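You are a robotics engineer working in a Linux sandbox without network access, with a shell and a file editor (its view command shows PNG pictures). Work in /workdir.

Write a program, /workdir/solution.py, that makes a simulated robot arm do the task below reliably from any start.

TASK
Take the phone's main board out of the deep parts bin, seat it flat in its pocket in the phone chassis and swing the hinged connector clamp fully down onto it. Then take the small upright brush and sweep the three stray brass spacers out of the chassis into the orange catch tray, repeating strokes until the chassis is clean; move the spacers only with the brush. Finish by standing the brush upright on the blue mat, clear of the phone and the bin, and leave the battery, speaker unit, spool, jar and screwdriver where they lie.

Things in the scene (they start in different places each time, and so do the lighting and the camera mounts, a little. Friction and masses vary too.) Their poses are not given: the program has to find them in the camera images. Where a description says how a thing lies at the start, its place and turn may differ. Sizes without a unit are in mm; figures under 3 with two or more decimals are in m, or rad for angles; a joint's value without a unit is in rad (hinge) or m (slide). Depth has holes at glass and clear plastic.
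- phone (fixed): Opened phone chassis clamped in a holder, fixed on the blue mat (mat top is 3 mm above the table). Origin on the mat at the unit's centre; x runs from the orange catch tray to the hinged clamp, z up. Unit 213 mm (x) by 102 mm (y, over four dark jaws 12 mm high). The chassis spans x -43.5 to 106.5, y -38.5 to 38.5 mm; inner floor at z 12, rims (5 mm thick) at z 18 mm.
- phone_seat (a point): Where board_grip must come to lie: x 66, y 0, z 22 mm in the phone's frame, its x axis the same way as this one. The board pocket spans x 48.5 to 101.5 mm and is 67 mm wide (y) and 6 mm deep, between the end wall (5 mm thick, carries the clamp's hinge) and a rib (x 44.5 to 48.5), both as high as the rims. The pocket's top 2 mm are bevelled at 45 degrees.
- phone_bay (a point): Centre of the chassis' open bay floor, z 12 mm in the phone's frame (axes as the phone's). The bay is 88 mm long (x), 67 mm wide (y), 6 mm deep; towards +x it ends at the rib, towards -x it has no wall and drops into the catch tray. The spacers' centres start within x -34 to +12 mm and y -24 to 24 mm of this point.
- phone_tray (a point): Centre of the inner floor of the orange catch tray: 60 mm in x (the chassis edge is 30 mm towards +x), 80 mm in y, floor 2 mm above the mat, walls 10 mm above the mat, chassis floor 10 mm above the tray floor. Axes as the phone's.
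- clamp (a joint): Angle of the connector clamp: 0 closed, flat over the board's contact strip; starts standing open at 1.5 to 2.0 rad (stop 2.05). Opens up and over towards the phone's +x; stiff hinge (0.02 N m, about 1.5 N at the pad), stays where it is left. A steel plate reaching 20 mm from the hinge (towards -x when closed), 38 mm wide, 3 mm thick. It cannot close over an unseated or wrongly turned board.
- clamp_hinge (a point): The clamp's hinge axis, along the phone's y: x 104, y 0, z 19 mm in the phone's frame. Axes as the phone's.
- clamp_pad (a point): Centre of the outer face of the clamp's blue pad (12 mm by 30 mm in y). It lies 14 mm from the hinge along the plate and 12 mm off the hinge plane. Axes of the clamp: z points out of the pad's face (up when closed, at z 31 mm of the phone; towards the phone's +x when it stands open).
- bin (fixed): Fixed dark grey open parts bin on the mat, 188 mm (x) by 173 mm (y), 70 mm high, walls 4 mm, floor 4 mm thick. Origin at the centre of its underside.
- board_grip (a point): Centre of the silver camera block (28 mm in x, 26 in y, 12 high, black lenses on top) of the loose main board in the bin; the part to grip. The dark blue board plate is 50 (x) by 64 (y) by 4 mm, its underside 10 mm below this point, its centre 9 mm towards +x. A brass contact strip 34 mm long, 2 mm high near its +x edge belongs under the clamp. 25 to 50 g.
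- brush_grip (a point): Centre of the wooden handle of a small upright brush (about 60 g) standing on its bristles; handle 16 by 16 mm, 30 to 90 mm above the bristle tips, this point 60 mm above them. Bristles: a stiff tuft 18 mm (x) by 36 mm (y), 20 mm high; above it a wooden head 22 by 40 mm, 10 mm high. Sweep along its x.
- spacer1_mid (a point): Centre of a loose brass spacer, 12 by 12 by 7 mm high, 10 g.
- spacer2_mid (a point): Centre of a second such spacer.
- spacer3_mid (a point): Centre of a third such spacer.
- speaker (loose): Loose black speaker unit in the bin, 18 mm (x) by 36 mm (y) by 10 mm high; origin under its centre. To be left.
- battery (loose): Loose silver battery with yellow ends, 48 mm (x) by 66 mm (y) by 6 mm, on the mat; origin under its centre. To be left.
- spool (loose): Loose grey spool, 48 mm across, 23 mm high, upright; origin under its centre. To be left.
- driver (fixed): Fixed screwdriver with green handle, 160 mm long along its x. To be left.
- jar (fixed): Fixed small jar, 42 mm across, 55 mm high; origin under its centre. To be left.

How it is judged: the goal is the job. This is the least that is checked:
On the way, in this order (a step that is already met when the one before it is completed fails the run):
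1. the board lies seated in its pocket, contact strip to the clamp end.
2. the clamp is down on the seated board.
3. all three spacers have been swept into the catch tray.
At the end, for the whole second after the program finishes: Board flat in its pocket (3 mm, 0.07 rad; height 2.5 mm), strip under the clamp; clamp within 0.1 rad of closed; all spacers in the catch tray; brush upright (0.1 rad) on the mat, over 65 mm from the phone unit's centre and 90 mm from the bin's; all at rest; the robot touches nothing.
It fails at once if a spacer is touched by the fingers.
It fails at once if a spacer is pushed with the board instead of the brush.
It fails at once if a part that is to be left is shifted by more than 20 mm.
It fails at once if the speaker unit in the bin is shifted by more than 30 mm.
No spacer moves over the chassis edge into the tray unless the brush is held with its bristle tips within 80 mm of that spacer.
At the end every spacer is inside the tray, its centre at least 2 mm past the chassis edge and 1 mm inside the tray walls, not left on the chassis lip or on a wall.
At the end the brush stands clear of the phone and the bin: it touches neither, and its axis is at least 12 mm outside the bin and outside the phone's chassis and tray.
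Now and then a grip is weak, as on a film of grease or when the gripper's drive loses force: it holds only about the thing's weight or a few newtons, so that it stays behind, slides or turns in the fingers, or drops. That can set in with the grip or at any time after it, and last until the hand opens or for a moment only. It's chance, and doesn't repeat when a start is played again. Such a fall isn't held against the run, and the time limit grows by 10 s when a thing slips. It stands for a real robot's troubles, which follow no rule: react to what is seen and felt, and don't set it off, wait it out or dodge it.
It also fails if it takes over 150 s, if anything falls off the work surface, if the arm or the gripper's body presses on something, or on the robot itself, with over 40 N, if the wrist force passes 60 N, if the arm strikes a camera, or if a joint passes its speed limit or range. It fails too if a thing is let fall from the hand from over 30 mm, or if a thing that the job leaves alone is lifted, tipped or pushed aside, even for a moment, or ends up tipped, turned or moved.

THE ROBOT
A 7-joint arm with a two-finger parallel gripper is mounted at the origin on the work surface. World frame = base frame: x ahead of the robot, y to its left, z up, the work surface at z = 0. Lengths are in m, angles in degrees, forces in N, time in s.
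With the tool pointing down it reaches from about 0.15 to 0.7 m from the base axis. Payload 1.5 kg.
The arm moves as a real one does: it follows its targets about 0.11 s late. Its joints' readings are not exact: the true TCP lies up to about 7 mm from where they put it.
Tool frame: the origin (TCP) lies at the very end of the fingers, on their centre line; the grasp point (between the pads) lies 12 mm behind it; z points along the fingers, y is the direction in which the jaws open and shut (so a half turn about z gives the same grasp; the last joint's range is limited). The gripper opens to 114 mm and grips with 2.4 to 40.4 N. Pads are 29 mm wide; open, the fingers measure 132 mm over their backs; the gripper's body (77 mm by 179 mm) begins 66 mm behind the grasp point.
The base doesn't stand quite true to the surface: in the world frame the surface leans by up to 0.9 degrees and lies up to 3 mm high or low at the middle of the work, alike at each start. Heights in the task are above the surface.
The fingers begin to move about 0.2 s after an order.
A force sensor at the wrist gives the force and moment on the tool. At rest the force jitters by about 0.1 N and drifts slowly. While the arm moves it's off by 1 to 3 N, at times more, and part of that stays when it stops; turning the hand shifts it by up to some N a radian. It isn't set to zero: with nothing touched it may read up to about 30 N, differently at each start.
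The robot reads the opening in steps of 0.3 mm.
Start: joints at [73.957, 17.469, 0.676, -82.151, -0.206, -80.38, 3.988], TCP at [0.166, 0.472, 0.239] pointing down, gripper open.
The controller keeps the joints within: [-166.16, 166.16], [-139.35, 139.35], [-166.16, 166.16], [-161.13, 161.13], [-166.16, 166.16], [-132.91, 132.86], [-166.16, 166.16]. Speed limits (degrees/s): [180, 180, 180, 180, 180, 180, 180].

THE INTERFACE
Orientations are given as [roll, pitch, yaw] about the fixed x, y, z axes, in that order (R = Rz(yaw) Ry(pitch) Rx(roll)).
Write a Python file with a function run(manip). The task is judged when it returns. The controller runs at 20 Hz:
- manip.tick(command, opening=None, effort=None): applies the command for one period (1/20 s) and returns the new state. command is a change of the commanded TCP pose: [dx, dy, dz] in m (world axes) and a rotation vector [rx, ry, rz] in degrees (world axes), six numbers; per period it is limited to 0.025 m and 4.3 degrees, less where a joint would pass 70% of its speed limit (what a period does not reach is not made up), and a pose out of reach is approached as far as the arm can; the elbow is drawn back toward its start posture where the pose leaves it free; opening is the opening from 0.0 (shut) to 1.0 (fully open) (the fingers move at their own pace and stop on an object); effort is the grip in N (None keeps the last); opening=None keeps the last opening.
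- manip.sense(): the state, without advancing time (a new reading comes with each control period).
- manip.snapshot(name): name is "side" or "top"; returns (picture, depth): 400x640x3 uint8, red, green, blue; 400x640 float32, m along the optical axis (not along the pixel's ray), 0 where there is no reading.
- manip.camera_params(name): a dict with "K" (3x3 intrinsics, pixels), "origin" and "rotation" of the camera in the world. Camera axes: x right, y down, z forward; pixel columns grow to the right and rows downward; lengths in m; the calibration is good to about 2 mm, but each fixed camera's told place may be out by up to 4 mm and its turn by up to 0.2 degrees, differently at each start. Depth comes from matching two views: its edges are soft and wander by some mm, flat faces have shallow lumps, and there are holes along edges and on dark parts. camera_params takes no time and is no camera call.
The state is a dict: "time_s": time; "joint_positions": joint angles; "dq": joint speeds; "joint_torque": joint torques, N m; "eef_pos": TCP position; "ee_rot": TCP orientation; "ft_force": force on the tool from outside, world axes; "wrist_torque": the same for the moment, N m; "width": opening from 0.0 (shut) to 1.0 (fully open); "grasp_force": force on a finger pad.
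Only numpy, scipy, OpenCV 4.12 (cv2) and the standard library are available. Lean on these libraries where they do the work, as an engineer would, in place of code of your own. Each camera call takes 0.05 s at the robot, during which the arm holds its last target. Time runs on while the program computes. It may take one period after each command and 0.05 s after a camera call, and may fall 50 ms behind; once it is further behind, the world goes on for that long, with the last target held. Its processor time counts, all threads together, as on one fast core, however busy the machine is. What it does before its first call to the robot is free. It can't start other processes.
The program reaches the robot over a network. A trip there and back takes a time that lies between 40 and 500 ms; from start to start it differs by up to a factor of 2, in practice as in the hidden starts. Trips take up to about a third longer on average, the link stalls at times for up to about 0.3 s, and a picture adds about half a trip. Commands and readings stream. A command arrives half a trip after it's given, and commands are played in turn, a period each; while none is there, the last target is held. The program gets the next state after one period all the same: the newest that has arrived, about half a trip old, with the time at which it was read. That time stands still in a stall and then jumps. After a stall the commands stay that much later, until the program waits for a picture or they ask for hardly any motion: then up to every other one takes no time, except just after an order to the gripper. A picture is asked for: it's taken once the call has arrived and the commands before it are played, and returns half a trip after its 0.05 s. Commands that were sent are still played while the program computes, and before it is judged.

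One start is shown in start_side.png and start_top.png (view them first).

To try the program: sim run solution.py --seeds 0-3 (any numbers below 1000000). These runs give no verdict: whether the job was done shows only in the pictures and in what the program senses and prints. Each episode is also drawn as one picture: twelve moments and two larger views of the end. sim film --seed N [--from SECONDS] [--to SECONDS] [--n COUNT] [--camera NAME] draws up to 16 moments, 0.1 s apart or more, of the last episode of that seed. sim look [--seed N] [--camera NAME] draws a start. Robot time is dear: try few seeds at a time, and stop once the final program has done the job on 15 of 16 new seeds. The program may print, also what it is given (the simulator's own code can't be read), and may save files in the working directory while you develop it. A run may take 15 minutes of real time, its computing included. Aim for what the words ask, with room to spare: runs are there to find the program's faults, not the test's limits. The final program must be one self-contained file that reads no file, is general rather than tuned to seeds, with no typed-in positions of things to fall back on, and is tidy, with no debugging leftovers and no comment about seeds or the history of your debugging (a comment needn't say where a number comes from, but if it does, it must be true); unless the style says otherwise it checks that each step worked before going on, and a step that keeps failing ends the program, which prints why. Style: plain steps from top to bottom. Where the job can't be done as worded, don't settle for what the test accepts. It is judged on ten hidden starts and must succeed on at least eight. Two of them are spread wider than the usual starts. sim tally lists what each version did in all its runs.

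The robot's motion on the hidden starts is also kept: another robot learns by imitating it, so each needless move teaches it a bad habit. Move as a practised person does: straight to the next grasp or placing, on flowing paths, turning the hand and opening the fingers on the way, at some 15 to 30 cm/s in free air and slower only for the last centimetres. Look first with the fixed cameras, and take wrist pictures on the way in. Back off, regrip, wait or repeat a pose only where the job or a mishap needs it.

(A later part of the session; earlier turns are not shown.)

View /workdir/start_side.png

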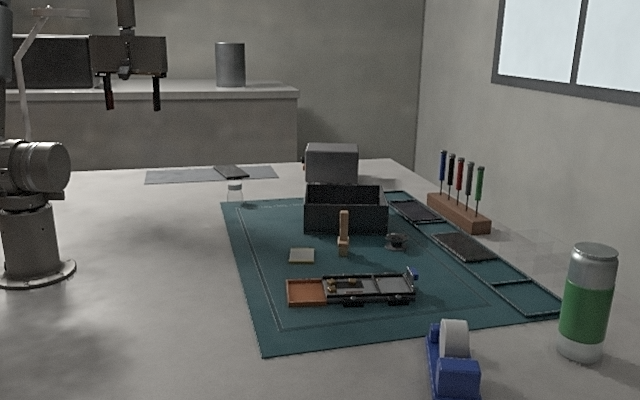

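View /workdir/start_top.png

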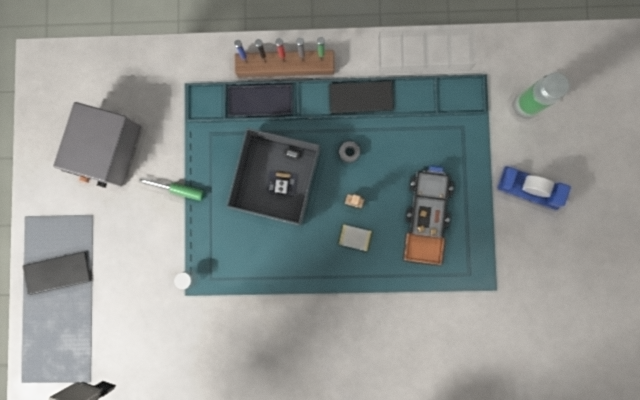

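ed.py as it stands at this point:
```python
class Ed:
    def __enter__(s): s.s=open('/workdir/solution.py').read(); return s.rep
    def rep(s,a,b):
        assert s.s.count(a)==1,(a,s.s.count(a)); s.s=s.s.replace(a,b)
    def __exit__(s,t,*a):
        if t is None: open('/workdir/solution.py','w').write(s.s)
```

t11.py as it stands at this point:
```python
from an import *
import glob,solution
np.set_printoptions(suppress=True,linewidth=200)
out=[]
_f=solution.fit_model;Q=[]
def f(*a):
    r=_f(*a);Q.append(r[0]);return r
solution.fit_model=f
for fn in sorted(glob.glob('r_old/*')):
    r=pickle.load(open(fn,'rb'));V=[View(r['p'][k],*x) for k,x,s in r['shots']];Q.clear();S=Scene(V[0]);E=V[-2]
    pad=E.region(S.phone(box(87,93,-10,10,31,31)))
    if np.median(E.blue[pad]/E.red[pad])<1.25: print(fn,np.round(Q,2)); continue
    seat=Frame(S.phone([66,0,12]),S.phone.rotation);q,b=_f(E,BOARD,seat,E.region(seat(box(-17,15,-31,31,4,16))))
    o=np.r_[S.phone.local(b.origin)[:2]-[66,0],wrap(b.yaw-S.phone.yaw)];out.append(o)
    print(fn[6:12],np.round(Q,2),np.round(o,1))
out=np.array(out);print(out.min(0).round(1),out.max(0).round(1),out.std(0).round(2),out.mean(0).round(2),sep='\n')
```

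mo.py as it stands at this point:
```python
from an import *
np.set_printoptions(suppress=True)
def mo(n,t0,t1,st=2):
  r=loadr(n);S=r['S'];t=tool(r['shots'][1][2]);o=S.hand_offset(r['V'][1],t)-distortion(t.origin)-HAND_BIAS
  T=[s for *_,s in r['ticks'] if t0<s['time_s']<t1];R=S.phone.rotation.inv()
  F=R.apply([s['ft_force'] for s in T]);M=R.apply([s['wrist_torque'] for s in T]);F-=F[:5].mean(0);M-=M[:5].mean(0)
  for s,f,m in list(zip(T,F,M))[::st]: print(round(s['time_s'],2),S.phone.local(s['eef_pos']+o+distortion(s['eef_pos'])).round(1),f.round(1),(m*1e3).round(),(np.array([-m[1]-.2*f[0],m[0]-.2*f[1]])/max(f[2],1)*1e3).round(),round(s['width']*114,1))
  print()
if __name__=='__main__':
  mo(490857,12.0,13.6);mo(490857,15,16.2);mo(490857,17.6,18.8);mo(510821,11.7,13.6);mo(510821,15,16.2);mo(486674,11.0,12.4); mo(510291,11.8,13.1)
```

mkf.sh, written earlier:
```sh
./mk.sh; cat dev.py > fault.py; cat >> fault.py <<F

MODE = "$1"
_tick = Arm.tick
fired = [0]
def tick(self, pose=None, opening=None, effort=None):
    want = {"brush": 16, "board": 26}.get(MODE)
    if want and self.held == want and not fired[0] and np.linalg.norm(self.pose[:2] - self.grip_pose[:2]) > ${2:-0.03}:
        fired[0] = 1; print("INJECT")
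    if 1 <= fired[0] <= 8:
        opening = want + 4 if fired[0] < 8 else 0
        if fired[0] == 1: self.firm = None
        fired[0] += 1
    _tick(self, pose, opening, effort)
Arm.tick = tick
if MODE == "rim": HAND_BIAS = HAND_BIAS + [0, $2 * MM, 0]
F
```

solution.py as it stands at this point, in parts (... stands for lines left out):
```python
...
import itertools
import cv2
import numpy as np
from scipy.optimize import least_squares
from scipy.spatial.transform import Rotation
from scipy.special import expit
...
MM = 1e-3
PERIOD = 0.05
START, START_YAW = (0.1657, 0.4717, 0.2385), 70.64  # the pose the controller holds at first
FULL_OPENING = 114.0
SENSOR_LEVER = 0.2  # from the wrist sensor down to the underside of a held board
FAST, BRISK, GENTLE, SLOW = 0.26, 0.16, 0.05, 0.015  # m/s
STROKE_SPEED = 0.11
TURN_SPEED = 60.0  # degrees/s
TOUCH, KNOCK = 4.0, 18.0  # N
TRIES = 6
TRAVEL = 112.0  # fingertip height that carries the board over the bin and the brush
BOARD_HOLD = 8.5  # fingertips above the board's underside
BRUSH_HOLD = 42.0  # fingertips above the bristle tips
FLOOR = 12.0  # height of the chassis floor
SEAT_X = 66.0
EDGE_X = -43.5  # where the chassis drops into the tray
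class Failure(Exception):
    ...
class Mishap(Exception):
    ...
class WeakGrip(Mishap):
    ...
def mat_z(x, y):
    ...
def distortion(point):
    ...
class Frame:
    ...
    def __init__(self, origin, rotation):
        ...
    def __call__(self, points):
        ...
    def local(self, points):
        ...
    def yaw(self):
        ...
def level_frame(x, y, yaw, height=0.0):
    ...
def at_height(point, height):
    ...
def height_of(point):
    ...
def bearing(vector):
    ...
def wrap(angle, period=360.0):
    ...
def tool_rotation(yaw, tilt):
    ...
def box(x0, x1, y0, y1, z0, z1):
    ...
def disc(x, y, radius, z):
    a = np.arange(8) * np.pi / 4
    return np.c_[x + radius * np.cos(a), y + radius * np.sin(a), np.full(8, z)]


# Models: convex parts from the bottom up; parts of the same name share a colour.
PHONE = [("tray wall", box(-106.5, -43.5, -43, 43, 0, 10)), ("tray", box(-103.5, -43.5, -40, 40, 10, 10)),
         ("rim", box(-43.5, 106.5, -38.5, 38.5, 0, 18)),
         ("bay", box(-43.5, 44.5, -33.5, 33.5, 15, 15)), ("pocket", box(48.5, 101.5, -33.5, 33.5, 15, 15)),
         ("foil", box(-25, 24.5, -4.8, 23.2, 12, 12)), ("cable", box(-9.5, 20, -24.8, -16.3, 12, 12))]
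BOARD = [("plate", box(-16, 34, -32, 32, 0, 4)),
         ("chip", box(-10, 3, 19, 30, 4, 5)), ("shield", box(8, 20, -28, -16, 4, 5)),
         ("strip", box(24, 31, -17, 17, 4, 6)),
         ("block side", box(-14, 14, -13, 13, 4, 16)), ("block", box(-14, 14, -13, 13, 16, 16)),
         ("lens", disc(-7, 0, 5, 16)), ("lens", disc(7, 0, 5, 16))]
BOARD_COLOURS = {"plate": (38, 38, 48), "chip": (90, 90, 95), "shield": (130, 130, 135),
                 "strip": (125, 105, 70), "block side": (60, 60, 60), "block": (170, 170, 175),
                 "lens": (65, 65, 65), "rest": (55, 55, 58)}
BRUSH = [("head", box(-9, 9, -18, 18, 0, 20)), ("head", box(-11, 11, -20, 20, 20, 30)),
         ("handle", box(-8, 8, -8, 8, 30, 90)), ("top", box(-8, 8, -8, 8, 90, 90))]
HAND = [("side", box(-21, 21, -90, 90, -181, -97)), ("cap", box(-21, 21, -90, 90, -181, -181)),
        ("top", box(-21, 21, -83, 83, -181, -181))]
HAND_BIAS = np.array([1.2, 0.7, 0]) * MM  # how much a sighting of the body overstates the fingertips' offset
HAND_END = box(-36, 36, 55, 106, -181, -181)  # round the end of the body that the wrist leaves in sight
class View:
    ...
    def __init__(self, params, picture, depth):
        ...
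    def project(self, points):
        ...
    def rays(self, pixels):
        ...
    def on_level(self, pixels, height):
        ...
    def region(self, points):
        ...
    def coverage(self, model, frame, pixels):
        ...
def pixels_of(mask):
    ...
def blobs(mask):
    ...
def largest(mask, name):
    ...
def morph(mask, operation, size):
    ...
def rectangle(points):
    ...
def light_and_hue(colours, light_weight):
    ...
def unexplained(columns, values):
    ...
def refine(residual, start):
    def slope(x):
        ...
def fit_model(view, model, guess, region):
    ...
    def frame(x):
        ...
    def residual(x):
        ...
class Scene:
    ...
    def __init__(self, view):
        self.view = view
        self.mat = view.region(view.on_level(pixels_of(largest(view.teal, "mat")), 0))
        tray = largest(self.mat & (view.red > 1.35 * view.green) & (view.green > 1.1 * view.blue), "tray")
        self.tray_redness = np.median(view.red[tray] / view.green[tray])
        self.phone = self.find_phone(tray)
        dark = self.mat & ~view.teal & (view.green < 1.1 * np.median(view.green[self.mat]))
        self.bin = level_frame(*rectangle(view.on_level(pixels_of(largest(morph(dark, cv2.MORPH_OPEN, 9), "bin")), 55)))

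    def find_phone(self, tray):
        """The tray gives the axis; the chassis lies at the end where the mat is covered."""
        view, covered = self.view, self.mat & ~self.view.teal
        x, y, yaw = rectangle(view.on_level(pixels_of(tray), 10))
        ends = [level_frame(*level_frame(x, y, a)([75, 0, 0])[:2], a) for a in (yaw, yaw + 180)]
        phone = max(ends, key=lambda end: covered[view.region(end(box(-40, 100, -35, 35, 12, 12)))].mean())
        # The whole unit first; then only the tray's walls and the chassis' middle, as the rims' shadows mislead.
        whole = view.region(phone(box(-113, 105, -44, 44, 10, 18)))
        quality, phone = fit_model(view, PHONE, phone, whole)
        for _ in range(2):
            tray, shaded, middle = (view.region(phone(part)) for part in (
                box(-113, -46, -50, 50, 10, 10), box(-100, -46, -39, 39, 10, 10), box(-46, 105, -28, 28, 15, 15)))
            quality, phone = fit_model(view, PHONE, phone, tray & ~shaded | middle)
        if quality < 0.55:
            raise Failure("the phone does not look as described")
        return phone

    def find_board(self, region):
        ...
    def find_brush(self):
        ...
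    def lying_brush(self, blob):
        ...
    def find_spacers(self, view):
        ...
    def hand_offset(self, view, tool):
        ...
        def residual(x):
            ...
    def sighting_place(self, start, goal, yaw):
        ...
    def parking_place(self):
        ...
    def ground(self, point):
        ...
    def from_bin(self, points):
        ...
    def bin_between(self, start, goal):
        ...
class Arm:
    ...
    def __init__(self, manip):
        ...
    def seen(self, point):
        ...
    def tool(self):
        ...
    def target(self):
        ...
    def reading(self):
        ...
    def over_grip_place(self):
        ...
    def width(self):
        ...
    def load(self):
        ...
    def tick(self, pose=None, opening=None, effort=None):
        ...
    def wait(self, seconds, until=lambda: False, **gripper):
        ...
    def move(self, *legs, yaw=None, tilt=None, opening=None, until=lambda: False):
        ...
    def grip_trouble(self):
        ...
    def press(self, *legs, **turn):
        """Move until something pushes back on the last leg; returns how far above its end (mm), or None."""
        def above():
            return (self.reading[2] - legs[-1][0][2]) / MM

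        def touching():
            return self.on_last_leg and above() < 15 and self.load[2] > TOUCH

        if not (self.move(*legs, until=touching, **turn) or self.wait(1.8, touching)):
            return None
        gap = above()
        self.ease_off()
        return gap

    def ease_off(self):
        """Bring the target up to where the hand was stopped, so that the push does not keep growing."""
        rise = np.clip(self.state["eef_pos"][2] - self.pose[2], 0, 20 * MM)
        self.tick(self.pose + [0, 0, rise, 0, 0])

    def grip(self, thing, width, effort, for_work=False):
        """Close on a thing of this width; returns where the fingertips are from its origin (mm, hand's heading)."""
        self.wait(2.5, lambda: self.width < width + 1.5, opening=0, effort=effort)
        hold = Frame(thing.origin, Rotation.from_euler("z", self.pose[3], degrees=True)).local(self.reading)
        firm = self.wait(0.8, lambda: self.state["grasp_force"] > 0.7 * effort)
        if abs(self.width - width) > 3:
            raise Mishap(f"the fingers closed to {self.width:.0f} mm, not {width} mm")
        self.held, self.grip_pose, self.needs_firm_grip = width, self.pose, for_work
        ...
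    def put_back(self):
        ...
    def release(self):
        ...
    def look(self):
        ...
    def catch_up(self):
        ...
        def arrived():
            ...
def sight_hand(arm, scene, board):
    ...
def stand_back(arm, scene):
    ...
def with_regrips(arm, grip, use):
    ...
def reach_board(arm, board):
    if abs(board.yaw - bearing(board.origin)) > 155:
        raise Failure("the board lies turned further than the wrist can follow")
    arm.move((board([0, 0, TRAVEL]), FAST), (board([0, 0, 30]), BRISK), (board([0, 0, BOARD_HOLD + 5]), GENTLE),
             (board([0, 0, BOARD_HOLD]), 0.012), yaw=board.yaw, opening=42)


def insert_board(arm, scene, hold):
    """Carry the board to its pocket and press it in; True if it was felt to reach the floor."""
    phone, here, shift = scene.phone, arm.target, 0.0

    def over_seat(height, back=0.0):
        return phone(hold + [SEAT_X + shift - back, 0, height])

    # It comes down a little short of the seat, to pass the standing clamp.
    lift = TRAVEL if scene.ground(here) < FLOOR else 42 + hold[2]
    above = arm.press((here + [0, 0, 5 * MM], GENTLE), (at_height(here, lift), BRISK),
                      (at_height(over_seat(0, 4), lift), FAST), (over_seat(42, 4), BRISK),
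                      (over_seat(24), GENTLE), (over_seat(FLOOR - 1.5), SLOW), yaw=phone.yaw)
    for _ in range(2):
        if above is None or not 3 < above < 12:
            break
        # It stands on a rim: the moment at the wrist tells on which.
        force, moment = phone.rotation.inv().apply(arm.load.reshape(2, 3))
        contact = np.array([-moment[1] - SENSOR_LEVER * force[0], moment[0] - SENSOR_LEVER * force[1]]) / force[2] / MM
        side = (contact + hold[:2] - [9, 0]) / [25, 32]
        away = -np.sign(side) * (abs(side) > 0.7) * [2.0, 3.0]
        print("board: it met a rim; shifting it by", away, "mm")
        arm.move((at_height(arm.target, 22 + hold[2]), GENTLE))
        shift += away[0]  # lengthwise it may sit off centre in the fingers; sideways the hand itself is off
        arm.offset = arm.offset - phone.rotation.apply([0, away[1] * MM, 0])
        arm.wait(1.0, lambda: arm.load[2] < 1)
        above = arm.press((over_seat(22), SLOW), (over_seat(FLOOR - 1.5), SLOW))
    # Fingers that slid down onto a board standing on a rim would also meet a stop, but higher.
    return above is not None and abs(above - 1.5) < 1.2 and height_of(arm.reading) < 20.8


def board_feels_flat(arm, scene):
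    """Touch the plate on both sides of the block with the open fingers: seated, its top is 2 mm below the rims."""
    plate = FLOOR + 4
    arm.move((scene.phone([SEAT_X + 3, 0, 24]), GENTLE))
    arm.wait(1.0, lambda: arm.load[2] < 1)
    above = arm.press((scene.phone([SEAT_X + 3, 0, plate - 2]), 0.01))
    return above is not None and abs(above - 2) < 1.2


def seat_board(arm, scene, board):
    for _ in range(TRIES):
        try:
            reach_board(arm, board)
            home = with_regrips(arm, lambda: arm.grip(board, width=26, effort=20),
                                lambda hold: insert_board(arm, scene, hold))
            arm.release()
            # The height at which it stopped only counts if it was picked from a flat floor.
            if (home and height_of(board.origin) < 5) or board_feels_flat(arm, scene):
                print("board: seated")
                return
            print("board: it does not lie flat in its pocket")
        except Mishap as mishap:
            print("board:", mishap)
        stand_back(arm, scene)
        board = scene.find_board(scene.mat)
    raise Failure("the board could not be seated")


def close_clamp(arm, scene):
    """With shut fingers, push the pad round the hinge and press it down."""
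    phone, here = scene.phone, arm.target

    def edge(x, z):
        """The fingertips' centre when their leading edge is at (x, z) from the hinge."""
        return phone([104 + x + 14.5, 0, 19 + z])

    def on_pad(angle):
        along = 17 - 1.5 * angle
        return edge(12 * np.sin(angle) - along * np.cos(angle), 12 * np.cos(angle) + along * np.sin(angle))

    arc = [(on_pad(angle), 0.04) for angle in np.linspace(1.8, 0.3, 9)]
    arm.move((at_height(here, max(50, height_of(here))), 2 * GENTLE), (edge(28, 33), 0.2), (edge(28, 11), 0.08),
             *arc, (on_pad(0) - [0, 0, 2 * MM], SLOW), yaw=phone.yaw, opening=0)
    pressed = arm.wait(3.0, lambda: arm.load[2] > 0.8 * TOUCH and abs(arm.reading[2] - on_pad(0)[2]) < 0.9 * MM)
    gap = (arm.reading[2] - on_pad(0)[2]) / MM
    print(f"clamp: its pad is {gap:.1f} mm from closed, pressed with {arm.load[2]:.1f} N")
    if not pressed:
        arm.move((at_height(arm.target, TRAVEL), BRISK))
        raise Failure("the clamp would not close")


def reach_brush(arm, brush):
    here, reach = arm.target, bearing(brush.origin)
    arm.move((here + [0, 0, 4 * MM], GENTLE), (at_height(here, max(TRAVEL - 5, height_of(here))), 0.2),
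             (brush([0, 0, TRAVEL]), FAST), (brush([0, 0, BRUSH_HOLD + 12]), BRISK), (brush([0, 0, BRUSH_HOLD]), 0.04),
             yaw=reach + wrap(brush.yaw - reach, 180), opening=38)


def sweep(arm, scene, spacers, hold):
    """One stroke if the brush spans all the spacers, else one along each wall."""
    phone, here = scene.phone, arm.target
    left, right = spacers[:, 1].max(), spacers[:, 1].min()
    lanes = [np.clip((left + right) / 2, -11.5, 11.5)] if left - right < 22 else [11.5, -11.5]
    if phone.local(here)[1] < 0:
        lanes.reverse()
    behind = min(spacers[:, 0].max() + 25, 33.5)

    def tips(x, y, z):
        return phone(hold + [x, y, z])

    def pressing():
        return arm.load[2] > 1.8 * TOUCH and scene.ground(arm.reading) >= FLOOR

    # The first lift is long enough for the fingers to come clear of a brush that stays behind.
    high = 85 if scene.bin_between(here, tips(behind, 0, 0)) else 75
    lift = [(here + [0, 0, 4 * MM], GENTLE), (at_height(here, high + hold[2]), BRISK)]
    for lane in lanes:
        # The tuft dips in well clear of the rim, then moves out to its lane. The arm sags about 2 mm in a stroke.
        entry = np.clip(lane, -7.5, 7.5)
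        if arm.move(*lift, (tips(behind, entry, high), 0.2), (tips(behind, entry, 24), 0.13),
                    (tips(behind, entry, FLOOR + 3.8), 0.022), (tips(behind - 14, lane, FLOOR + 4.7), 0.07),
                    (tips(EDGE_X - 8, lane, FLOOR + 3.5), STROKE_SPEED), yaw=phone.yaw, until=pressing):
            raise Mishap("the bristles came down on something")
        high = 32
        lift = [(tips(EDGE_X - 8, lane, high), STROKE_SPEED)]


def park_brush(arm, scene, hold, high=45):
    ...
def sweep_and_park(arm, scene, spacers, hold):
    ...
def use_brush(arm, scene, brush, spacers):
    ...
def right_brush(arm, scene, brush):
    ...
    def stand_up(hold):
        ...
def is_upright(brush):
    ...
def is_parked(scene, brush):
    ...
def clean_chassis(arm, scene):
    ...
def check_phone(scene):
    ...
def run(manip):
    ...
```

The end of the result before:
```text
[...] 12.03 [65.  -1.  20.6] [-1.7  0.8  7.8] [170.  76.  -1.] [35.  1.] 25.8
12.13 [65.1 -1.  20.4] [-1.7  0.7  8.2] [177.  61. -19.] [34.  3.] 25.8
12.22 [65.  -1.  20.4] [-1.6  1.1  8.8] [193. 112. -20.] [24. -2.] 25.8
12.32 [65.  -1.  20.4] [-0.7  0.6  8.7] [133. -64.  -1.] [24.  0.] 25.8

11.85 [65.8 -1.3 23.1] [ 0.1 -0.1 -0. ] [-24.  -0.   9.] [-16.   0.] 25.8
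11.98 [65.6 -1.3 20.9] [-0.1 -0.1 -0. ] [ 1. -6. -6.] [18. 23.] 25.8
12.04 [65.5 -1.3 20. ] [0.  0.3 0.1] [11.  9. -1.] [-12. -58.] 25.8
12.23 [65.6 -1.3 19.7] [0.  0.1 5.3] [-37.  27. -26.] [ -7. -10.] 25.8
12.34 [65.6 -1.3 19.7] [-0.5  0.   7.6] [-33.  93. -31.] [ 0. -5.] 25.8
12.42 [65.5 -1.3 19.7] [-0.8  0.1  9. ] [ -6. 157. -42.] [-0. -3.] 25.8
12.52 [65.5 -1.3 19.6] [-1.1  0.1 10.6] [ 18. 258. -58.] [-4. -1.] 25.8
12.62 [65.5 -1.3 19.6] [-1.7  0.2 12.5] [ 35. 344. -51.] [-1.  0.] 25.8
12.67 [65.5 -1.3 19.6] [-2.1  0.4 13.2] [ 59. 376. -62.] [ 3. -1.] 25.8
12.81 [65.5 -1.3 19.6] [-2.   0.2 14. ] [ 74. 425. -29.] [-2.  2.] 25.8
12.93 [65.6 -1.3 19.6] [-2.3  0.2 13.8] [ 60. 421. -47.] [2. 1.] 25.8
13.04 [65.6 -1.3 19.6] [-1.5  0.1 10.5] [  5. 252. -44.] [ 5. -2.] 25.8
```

```bash
cd /workdir && python - <<'E'
from ed import Ed
with Ed() as rep:
    rep('''box(-25, 24.5, -4.8, 23.2, 12, 12)), ("cable", box(-9.5, 20, -24.8, -16.3, 12, 12))''','''box(-25, 24.5, -4, 24, 12, 12)), ("cable", box(-9.5, 20, -24, -15.5, 12, 12))''')
    rep('''        whole = view.region(phone(box(-113, 105, -44, 44, 10, 18)))
        quality, phone = fit_model(view, PHONE, phone, whole)
''','''        quality, phone = fit_model(view, PHONE, phone, view.region(phone(box(-113, 105, -44, 44, 10, 18))))
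        if quality < 0.55:
            raise Failure("the phone does not look as described")
''')
    rep('''            quality, phone = fit_model(view, PHONE, phone, tray & ~shaded | middle)
        if quality < 0.55:
            raise Failure("the phone does not look as described")
''','''            _, phone = fit_model(view, PHONE, phone, tray & ~shaded | middle)
''')
E
python t11.py | tail -30
```

```text
r_old/476703.pkl [0.83 0.74 0.72]
479512 [0.8  0.66 0.65] [ 1.  -0.8 -1.4]
480186 [0.82 0.72 0.7 ] [-0.3 -0.7 -0. ]
484157 [0.85 0.82 0.81] [ 0.9 -0.2  0.9]
484819 [0.86 0.8  0.79] [ 0.7 -0.8  0.8]
486590 [0.85 0.83 0.81] [ 1.1  1.9 -0.3]
486674 [0.81 0.69 0.69] [ 1.  -1.1 -0.1]
487598 [0.83 0.76 0.75] [-0.2 -0.6 -0.1]
488370 [0.86 0.82 0.81] [ 1.6 -1.   0.2]
489208 [0.85 0.78 0.76] [-0.8 -0.8  0.6]
r_old/490857.pkl [0.84 0.76 0.75]
494396 [0.83 0.73 0.73] [ 1.1 -0.6  0.6]
498602 [0.82 0.75 0.73] [-0.7 -1.   0.1]
499069 [0.81 0.75 0.73] [ 0.5 -0.7 -0.3]
501382 [0.85 0.78 0.78] [-0.9 -0.7 -0.2]
501590 [0.85 0.77 0.76] [-1.2 -0.6 -0.4]
502479 [0.82 0.76 0.72] [-0.7 -0.5 -0.1]
509898 [0.87 0.81 0.81] [-0.3 -0.2 -0.1]
510291 [0.86 0.79 0.78] [-0.3 -1.1 -0.2]
510432 [0.82 0.77 0.75] [-1.2 -1.1 -0.9]
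510821 [0.84 0.8  0.78] [-0.1 -0.7 -0.1]
511045 [0.84 0.73 0.72] [-0.4 -1.6  0.5]
512822 [0.88 0.84 0.84] [-0.9 -1.  -0.1]
r_old/515193.pkl [0.85 0.78 0.78]
516427 [0.87 0.85 0.85] [-1.5 -1.3 -0.9]
517568 [0.87 0.8  0.79] [ 0.  -0.9  0.3]
[-1.5 -1.6 -1.4]
[1.6 1.9 0.9]
[0.87 0.64 0.54]
[-0.07 -0.7  -0.05]
```

```bash
cd /workdir && python - <<'E'
from ed import Ed
with Ed() as rep:
    rep('''box(-25, 24.5, -4, 24, 12, 12)), ("cable", box(-9.5, 20, -24, -15.5, 12, 12))''','''box(-25, 24.5, -4.3, 23.7, 12, 12)), ("cable", box(-9.5, 20, -24.3, -15.8, 12, 12))''')
    # press: report settled height and contact
    rep('''        if not (self.move(*legs, until=touching, **turn) or self.wait(1.8, touching)):
            return None
        gap = above()
        self.ease_off()
        return gap
''','''        if not (self.move(*legs, until=touching, **turn) or self.wait(1.8, touching)):
            return None
        gap = above()
        self.ease_off()
        return gap

    def contact_point(self, seconds):
        """Wait out the push of the last press; where it acts (mm from the fingertips), by the moment at the wrist."""
        before = np.mean(self.loads[-13:-7], axis=0)
        self.wait(seconds)
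        pushes = np.array(self.loads[-round(seconds / PERIOD) - 3:]) - before
        fx, fy, fz, mx, my, _ = pushes[pushes[:, 2] > 0.7 * pushes[:, 2].max()].mean(0)
        return np.array([-my - SENSOR_LEVER * fx, mx - SENSOR_LEVER * fy, 0]) / fz / MM
''')
    rep('''    phone, here, shift = scene.phone, arm.target, 0.0

    def over_seat(height, back=0.0):
        return phone(hold + [SEAT_X + shift - back, 0, height])
''','''    phone, here, shift = scene.phone, arm.target, np.zeros(3)

    def over_seat(height, back=0.0):
        return phone(hold + shift + [SEAT_X - back, 0, height])
''')
E
grep -n "for _ in range(2):" solution.py
```

```text
260:        for _ in range(2):
628:    for _ in range(2):
```

```bash
cd /workdir && python - <<'E'
from ed import Ed
s=open('solution.py').read()
a=s.index('def insert_board'); b=s.index('def board_feels_flat')
new='''def insert_board(arm, scene, hold, lies_level):
    """Carry the board to its pocket and press it in; True if it was felt to reach the floor."""
    phone, here, shift = scene.phone, arm.target, 0.0

    def over_seat(height, back=0.0):
        return phone(hold + [SEAT_X + shift - back, 0, height])

    # It comes down a little short of the seat, to pass the standing clamp.
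    lift = TRAVEL if scene.ground(here) < FLOOR else 42 + hold[2]
    gap = arm.press((here + [0, 0, 5 * MM], GENTLE), (at_height(here, lift), BRISK),
                    (at_height(over_seat(0, 4), lift), FAST), (over_seat(42, 4), BRISK),
                    (over_seat(24), GENTLE), (over_seat(FLOOR - 1.5), SLOW), yaw=phone.yaw)
    if not lies_level:  # it may be tilted in the jaws, and then the height of the stop says nothing
        return False
    for _ in range(3):
        if gap is None or not 2.7 < gap < 12:
            break
        x, y, _ = phone.rotation.inv().apply(arm.contact_point()) + hold
        gap = (arm.reading[2] - over_seat(FLOOR - 1.5)[2]) / MM
        if gap < 3.5:  # the bevel has let it down
            break
        # It stands on a rim, and the point of contact tells on which.
        across = -2.5 * np.sign(y) if abs(y) > 10 else 0.0
        along = -2.0 if x > 20 else 2.0 if x < (-13 if across else -8) else 0.0
        print(f"board: it met a rim; shifting it {along} mm along and {across} mm across")
        arm.move((at_height(arm.target, 22 + hold[2]), GENTLE))
        shift += along  # lengthwise it may sit off centre in the fingers; sideways the hand itself is off
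        arm.offset = arm.offset - phone.rotation.apply([0, across * MM, 0])
        arm.wait(1.0, lambda: arm.load[2] < 1)
        gap = arm.press((over_seat(22), SLOW), (over_seat(FLOOR - 1.5), SLOW))
    # Fingers that slid down onto a board standing on a rim would also meet a stop, but higher.
    return gap is not None and abs(gap - 1.5) < 1.2 and height_of(arm.reading) < 20.8


'''
open('solution.py','w').write(s[:a]+new+s[b:])
with Ed() as rep:
    rep('''    def contact_point(self, seconds):
        """Wait out the push of the last press; where it acts (mm from the fingertips), by the moment at the wrist."""
        before = np.mean(self.loads[-13:-7], axis=0)
        self.wait(seconds)
        pushes = np.array(self.loads[-round(seconds / PERIOD) - 3:]) - before
''','''    def contact_point(self):
        """Wait out the push of the last press; the wrist's moment tells where it acts (mm from the fingertips)."""
        before = np.mean(self.loads[-13:-7], axis=0)
        self.wait(0.6)
        pushes = np.array(self.loads[-12:]) - before
''')
    rep('''                                lambda hold: insert_board(arm, scene, hold))
            arm.release()
            # The height at which it stopped only counts if it was picked from a flat floor.
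            if (home and height_of(board.origin) < 5) or board_feels_flat(arm, scene):
''','''                                lambda hold: insert_board(arm, scene, hold, height_of(board.origin) < 5))
            arm.release()
            if home or board_feels_flat(arm, scene):
''')
E
./mkf.sh rim -5; rm -f r/*; sim run fault.py --seeds 16,20 | grep -v 'printed\|drawn'
```

```text
seed 16: ran (38.36 s, 0.42 s of it while the program computed)
  peaks (forces smoothed over 0.04 s; joint_speed as a share of its limit): {'wrist_N': 15.37, 'joint_speed': 0.33}
    4.9 hand: seen [-2.4  4. ] mm from its reading
    13.4 board: it met a rim; shifting it 0.0 mm along and 2.5 mm across
    17.2 board: seated
    20.6 clamp: its pad is 0.1 mm from closed, pressed with 3.4 N
    33.1 brush: 0 spacers are left in the chassis
    36.2 board: seen -0.8 mm, -1.4 mm and -0.4 degrees from its seat
    36.2 done: board seated, clamp down, chassis clean, brush parked
    /workdir/r/490857.pkl
seed 20: ran (39.37 s, 0.45 s of it while the program computed)
  peaks (forces smoothed over 0.04 s; joint_speed as a share of its limit): {'wrist_N': 15.45, 'joint_speed': 0.24}
    4.7 hand: seen [-0.9  5.8] mm from its reading
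    13.4 board: it met a rim; shifting it 0.0 mm along and 2.5 mm across
    18.0 board: seated
    21.5 clamp: its pad is 0.1 mm from closed, pressed with 4.2 N
    33.5 brush: 0 spacers are left in the chassis
    37.0 board: seen -0.8 mm, -1.0 mm and 0.0 degrees from its seat
    37.0 done: board seated, clamp down, chassis clean, brush parked
    /workdir/r/510821.pkl
2 run
```

```bash
cd /workdir && python - <<'E'
from ed import Ed
with Ed() as rep:
    rep('''        board = scene.find_board(scene.mat)
    raise''','''        board = scene.find_board(scene.mat)
        x, y, _ = scene.phone.local(board.origin)
        if np.hypot(x - SEAT_X, y) < 12:  # it lies where the hand left it, which shows the hand's sideways error
            arm.offset = arm.offset + scene.phone.rotation.apply([0, np.clip(y, -2, 2) * MM, 0])
    raise''')
E
python -c "
from mo import *
mo(510821,15.0,18.4,3)"
./mkf.sh rim -5; sed -i 's/    for _ in range(3):\n        if gap/X/; /^def insert_board/,/^def board_feels/ s/range(3)/range(0)/' fault.py; sim run fault.py --seeds 16 | grep -v 'printed\|drawn'
```

```text
15.02 [64.8 -3.2 27.6] [ 0.1  0.3 -0.1] [ 6.  5. -4.] [-29. -52.] 25.8
15.17 [65.5 -1.8 27.6] [-0.3 -0.2  0. ] [-6. -5. -6.] [72. 37.] 25.8
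15.32 [66.7 -0.8 27.6] [-0.1  0.5  0.2] [-7.  8. -0.] [  13. -115.] 25.8
15.46 [67.3 -0.4 25.9] [-0.1  0.4  0.3] [-16.   8. -14.] [ 17. -96.] 25.8
15.61 [66.9  0.1 22.6] [-0.   1.5  1.9] [229.  16. -46.] [ -8. -35.] 25.8
15.74 [66.3  0.9 19.5] [0.9 1.  0.4] [ 179. -199.  -30.] [ 13. -20.] 25.8
15.88 [66.3  0.8 18.7] [0.8 2.6 3.6] [560. -91. -40.] [-19.  12.] 25.8
16.01 [66.3  0.8 18.7] [0.8 2.9 5.3] [698. -59. -54.] [-20.  21.] 25.8
16.22 [66.3  0.8 18.6] [1.  3.7 5.9] [833. -52. -50.] [-24.  17.] 25.8
16.37 [66.3  0.8 18.6] [0.9 3.8 5.9] [879. -45. -66.] [-23.  19.] 25.8
16.48 [66.3  0.8 18.6] [0.9 3.9 6.3] [898. -50. -68.] [-21.  20.] 25.8
16.65 [66.3  0.8 18.6] [1.  4.1 6.1] [930. -56. -58.] [-23.  19.] 25.8
16.78 [66.3  0.8 18.6] [0.9 4.1 6.1] [963. -54. -47.] [-20.  24.] 25.8
16.92 [66.3  0.8 18.6] [0.9 4.2 6.4] [989. -62. -55.] [-18.  23.] 25.8
17.08 [66.3  0.8 18.6] [0.9 4.5 6.3] [1012.  -51.  -34.] [-21.  16.] 25.8
17.23 [66.3  0.8 18.6] [0.8 4.3 6.6] [1021.  -58.  -46.] [-16.  25.] 25.8
17.42 [66.3  0.7 18.6] [1.  4.5 6.3] [1050.  -50.  -42.] [-24.  24.] 25.8
17.54 [66.3  0.7 18.6] [0.8 4.6 6.6] [1066.  -51.  -50.] [-17.  23.] 25.8
17.72 [66.3  0.7 18.5] [0.9 4.6 6.5] [1072.  -66.  -51.] [-18.  24.] 25.8
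17.79 [66.3  0.8 18.5] [1.2 4.6 6.2] [1091. -116.  -53.] [-20.  27.] 25.8
18.02 [65.2 -4.  18. ] [0.5 0.3 0.6] [ 117. -130.  -22.] [27. 58.] 35.5
18.17 [64.7 -5.2 17.8] [0.1 0.5 0.3] [ 22. -24. -15.] [  1. -83.] 37.8
18.31 [64.7 -5.  17.9] [0.3 0.4 0.5] [ -8. -28.   4.] [-34. -93.] 38.1

seed 16: ran (62.39 s, 1.22 s of it while the program computed)
  peaks (forces smoothed over 0.04 s; joint_speed as a share of its limit): {'wrist_N': 16.05, 'joint_speed': 0.33}
    5.0 hand: seen [-2.3  4. ] mm from its reading
    15.6 board: it does not lie flat in its pocket
    27.9 board: it does not lie flat in its pocket
    40.9 board: seated
    44.3 clamp: its pad is 0.1 mm from closed, pressed with 3.4 N
    57.1 brush: 0 spacers are left in the chassis
    60.2 board: seen -0.8 mm, -1.1 mm and -0.2 degrees from its seat
    60.2 done: board seated, clamp down, chassis clean, brush parked
    /workdir/r/490857.pkl
1 run
```

```bash
cd /workdir && python - <<'E'
from ed import Ed
with Ed() as rep:
    rep('''        pushes = np.array(self.loads[-12:]) - before
''','''        pushes = np.array(self.loads[-12:]) - before
        del self.loads[-15:]  # they are no measure of the free load
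''')
    rep('''    phone, here = scene.phone, arm.target

    def edge(x, z):''','''    phone = scene.phone

    def edge(x, z):''')
    s=open('solution.py').read()
    a=s.index("    arc = [(on_pad"); b=s.index("def reach_brush")
    rep(s[a:b],'''    def gap():
        return (arm.reading[2] - on_pad(0)[2]) / MM

    arc = [(on_pad(angle), 0.04) for angle in np.linspace(1.8, 0.3, 9)]
    for _ in range(2):
        arm.move((at_height(arm.target, max(50, height_of(arm.target))), 2 * GENTLE), (edge(28, 33), 0.2),
                 (edge(28, 11), 0.08), *arc, (on_pad(0) - [0, 0, 2 * MM], SLOW), yaw=phone.yaw, opening=0)
        pressed = arm.wait(3.0, lambda: arm.load[2] > 0.8 * TOUCH and abs(gap()) < 0.9)
        print(f"clamp: its pad is {gap():.1f} mm from closed, pressed with {arm.load[2]:.1f} N")
        if pressed:
            return
        arm.move((at_height(arm.target, 60), 2 * GENTLE))
    raise Failure("the clamp would not close")


''')
    rep('''        self.bin = level_frame(*rectangle(view.on_level(pixels_of(largest(morph(dark, cv2.MORPH_OPEN, 9), "bin")), 55)))
''','''        outline = pixels_of(largest(morph(dark, cv2.MORPH_OPEN, 9), "bin"))
        self.bin = level_frame(*rectangle(view.on_level(outline, 55)))
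''')
E
awk 'length>120{print FILENAME": "FNR}' solution.py; python -m pyflakes solution.py 2>&1 | head; for w in $(grep -oP '^[A-Z_, ]+(?= =)' solution.py | tr -d ',' ) $(grep -oP '(?<=def )\w+' solution.py); do c=$(grep -ow $w solution.py | wc -l); [ $c -lt 2 ] && echo unused $w; done
sim run solution.py --seeds 100-103
```

```text
unused __call__
unused run
seed 100: ran (44.96 s, 0.44 s of it while the program computed)
  peaks (forces smoothed over 0.04 s; joint_speed as a share of its limit): {'wrist_N': 16.53, 'joint_speed': 0.28}
  printed:
    hand: seen [-1.5 -2.3] mm from its reading
    board: seated
    clamp: its pad is 0.2 mm from closed, pressed with 3.6 N
    brush: the grip went weak
    brush: 0 spacers are left in the chassis
    board: seen 0.9 mm, -0.5 mm and 1.4 degrees from its seat
    done: board seated, clamp down, chassis clean, brush parked
seed 101: ran (35.14 s, 0.38 s of it while the program computed)
  peaks (forces smoothed over 0.04 s; joint_speed as a share of its limit): {'wrist_N': 6.67, 'joint_speed': 0.37}
  printed:
    hand: seen [-0.2  3.1] mm from its reading
    board: seated
    clamp: its pad is 0.1 mm from closed, pressed with 3.5 N
    brush: 0 spacers are left in the chassis
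    board: seen -0.4 mm, -0.3 mm and -0.3 degrees from its seat
    done: board seated, clamp down, chassis clean, brush parked
seed 102: ran (33.57 s, 0.35 s of it while the program computed)
  peaks (forces smoothed over 0.04 s; joint_speed as a share of its limit): {'wrist_N': 13.3, 'joint_speed': 0.25}
  printed:
    hand: seen [1.8 4.6] mm from its reading
    board: seated
    clamp: its pad is 0.2 mm from closed, pressed with 3.5 N
    brush: 0 spacers are left in the chassis
    board: seen 0.2 mm, -0.1 mm and 0.0 degrees from its seat
    done: board seated, clamp down, chassis clean, brush parked
seed 103: ran (32.56 s, 0.41 s of it while the program computed)
  peaks (forces smoothed over 0.04 s; joint_speed as a share of its limit): {'wrist_N': 5.53, 'joint_speed': 0.27}
  printed:
    hand: seen [-0.5  9.4] mm from its reading
    board: seated
    clamp: its pad is 0.1 mm from closed, pressed with 4.0 N
    brush: 0 spacers are left in the chassis
    board: seen 0.4 mm, 0.5 mm and 0.0 degrees from its seat
    done: board seated, clamp down, chassis clean, brush parked
seed 100 drawn, picture: /workdir/pics/film_60_100.png
seed 101 drawn, picture: /workdir/pics/film_60_101.png
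seed 102 drawn, picture: /workdir/pics/film_60_102.png
seed 103 drawn, picture: /workdir/pics/film_60_103.png
4 run
```

View /workdir/pics/film_60_100.png

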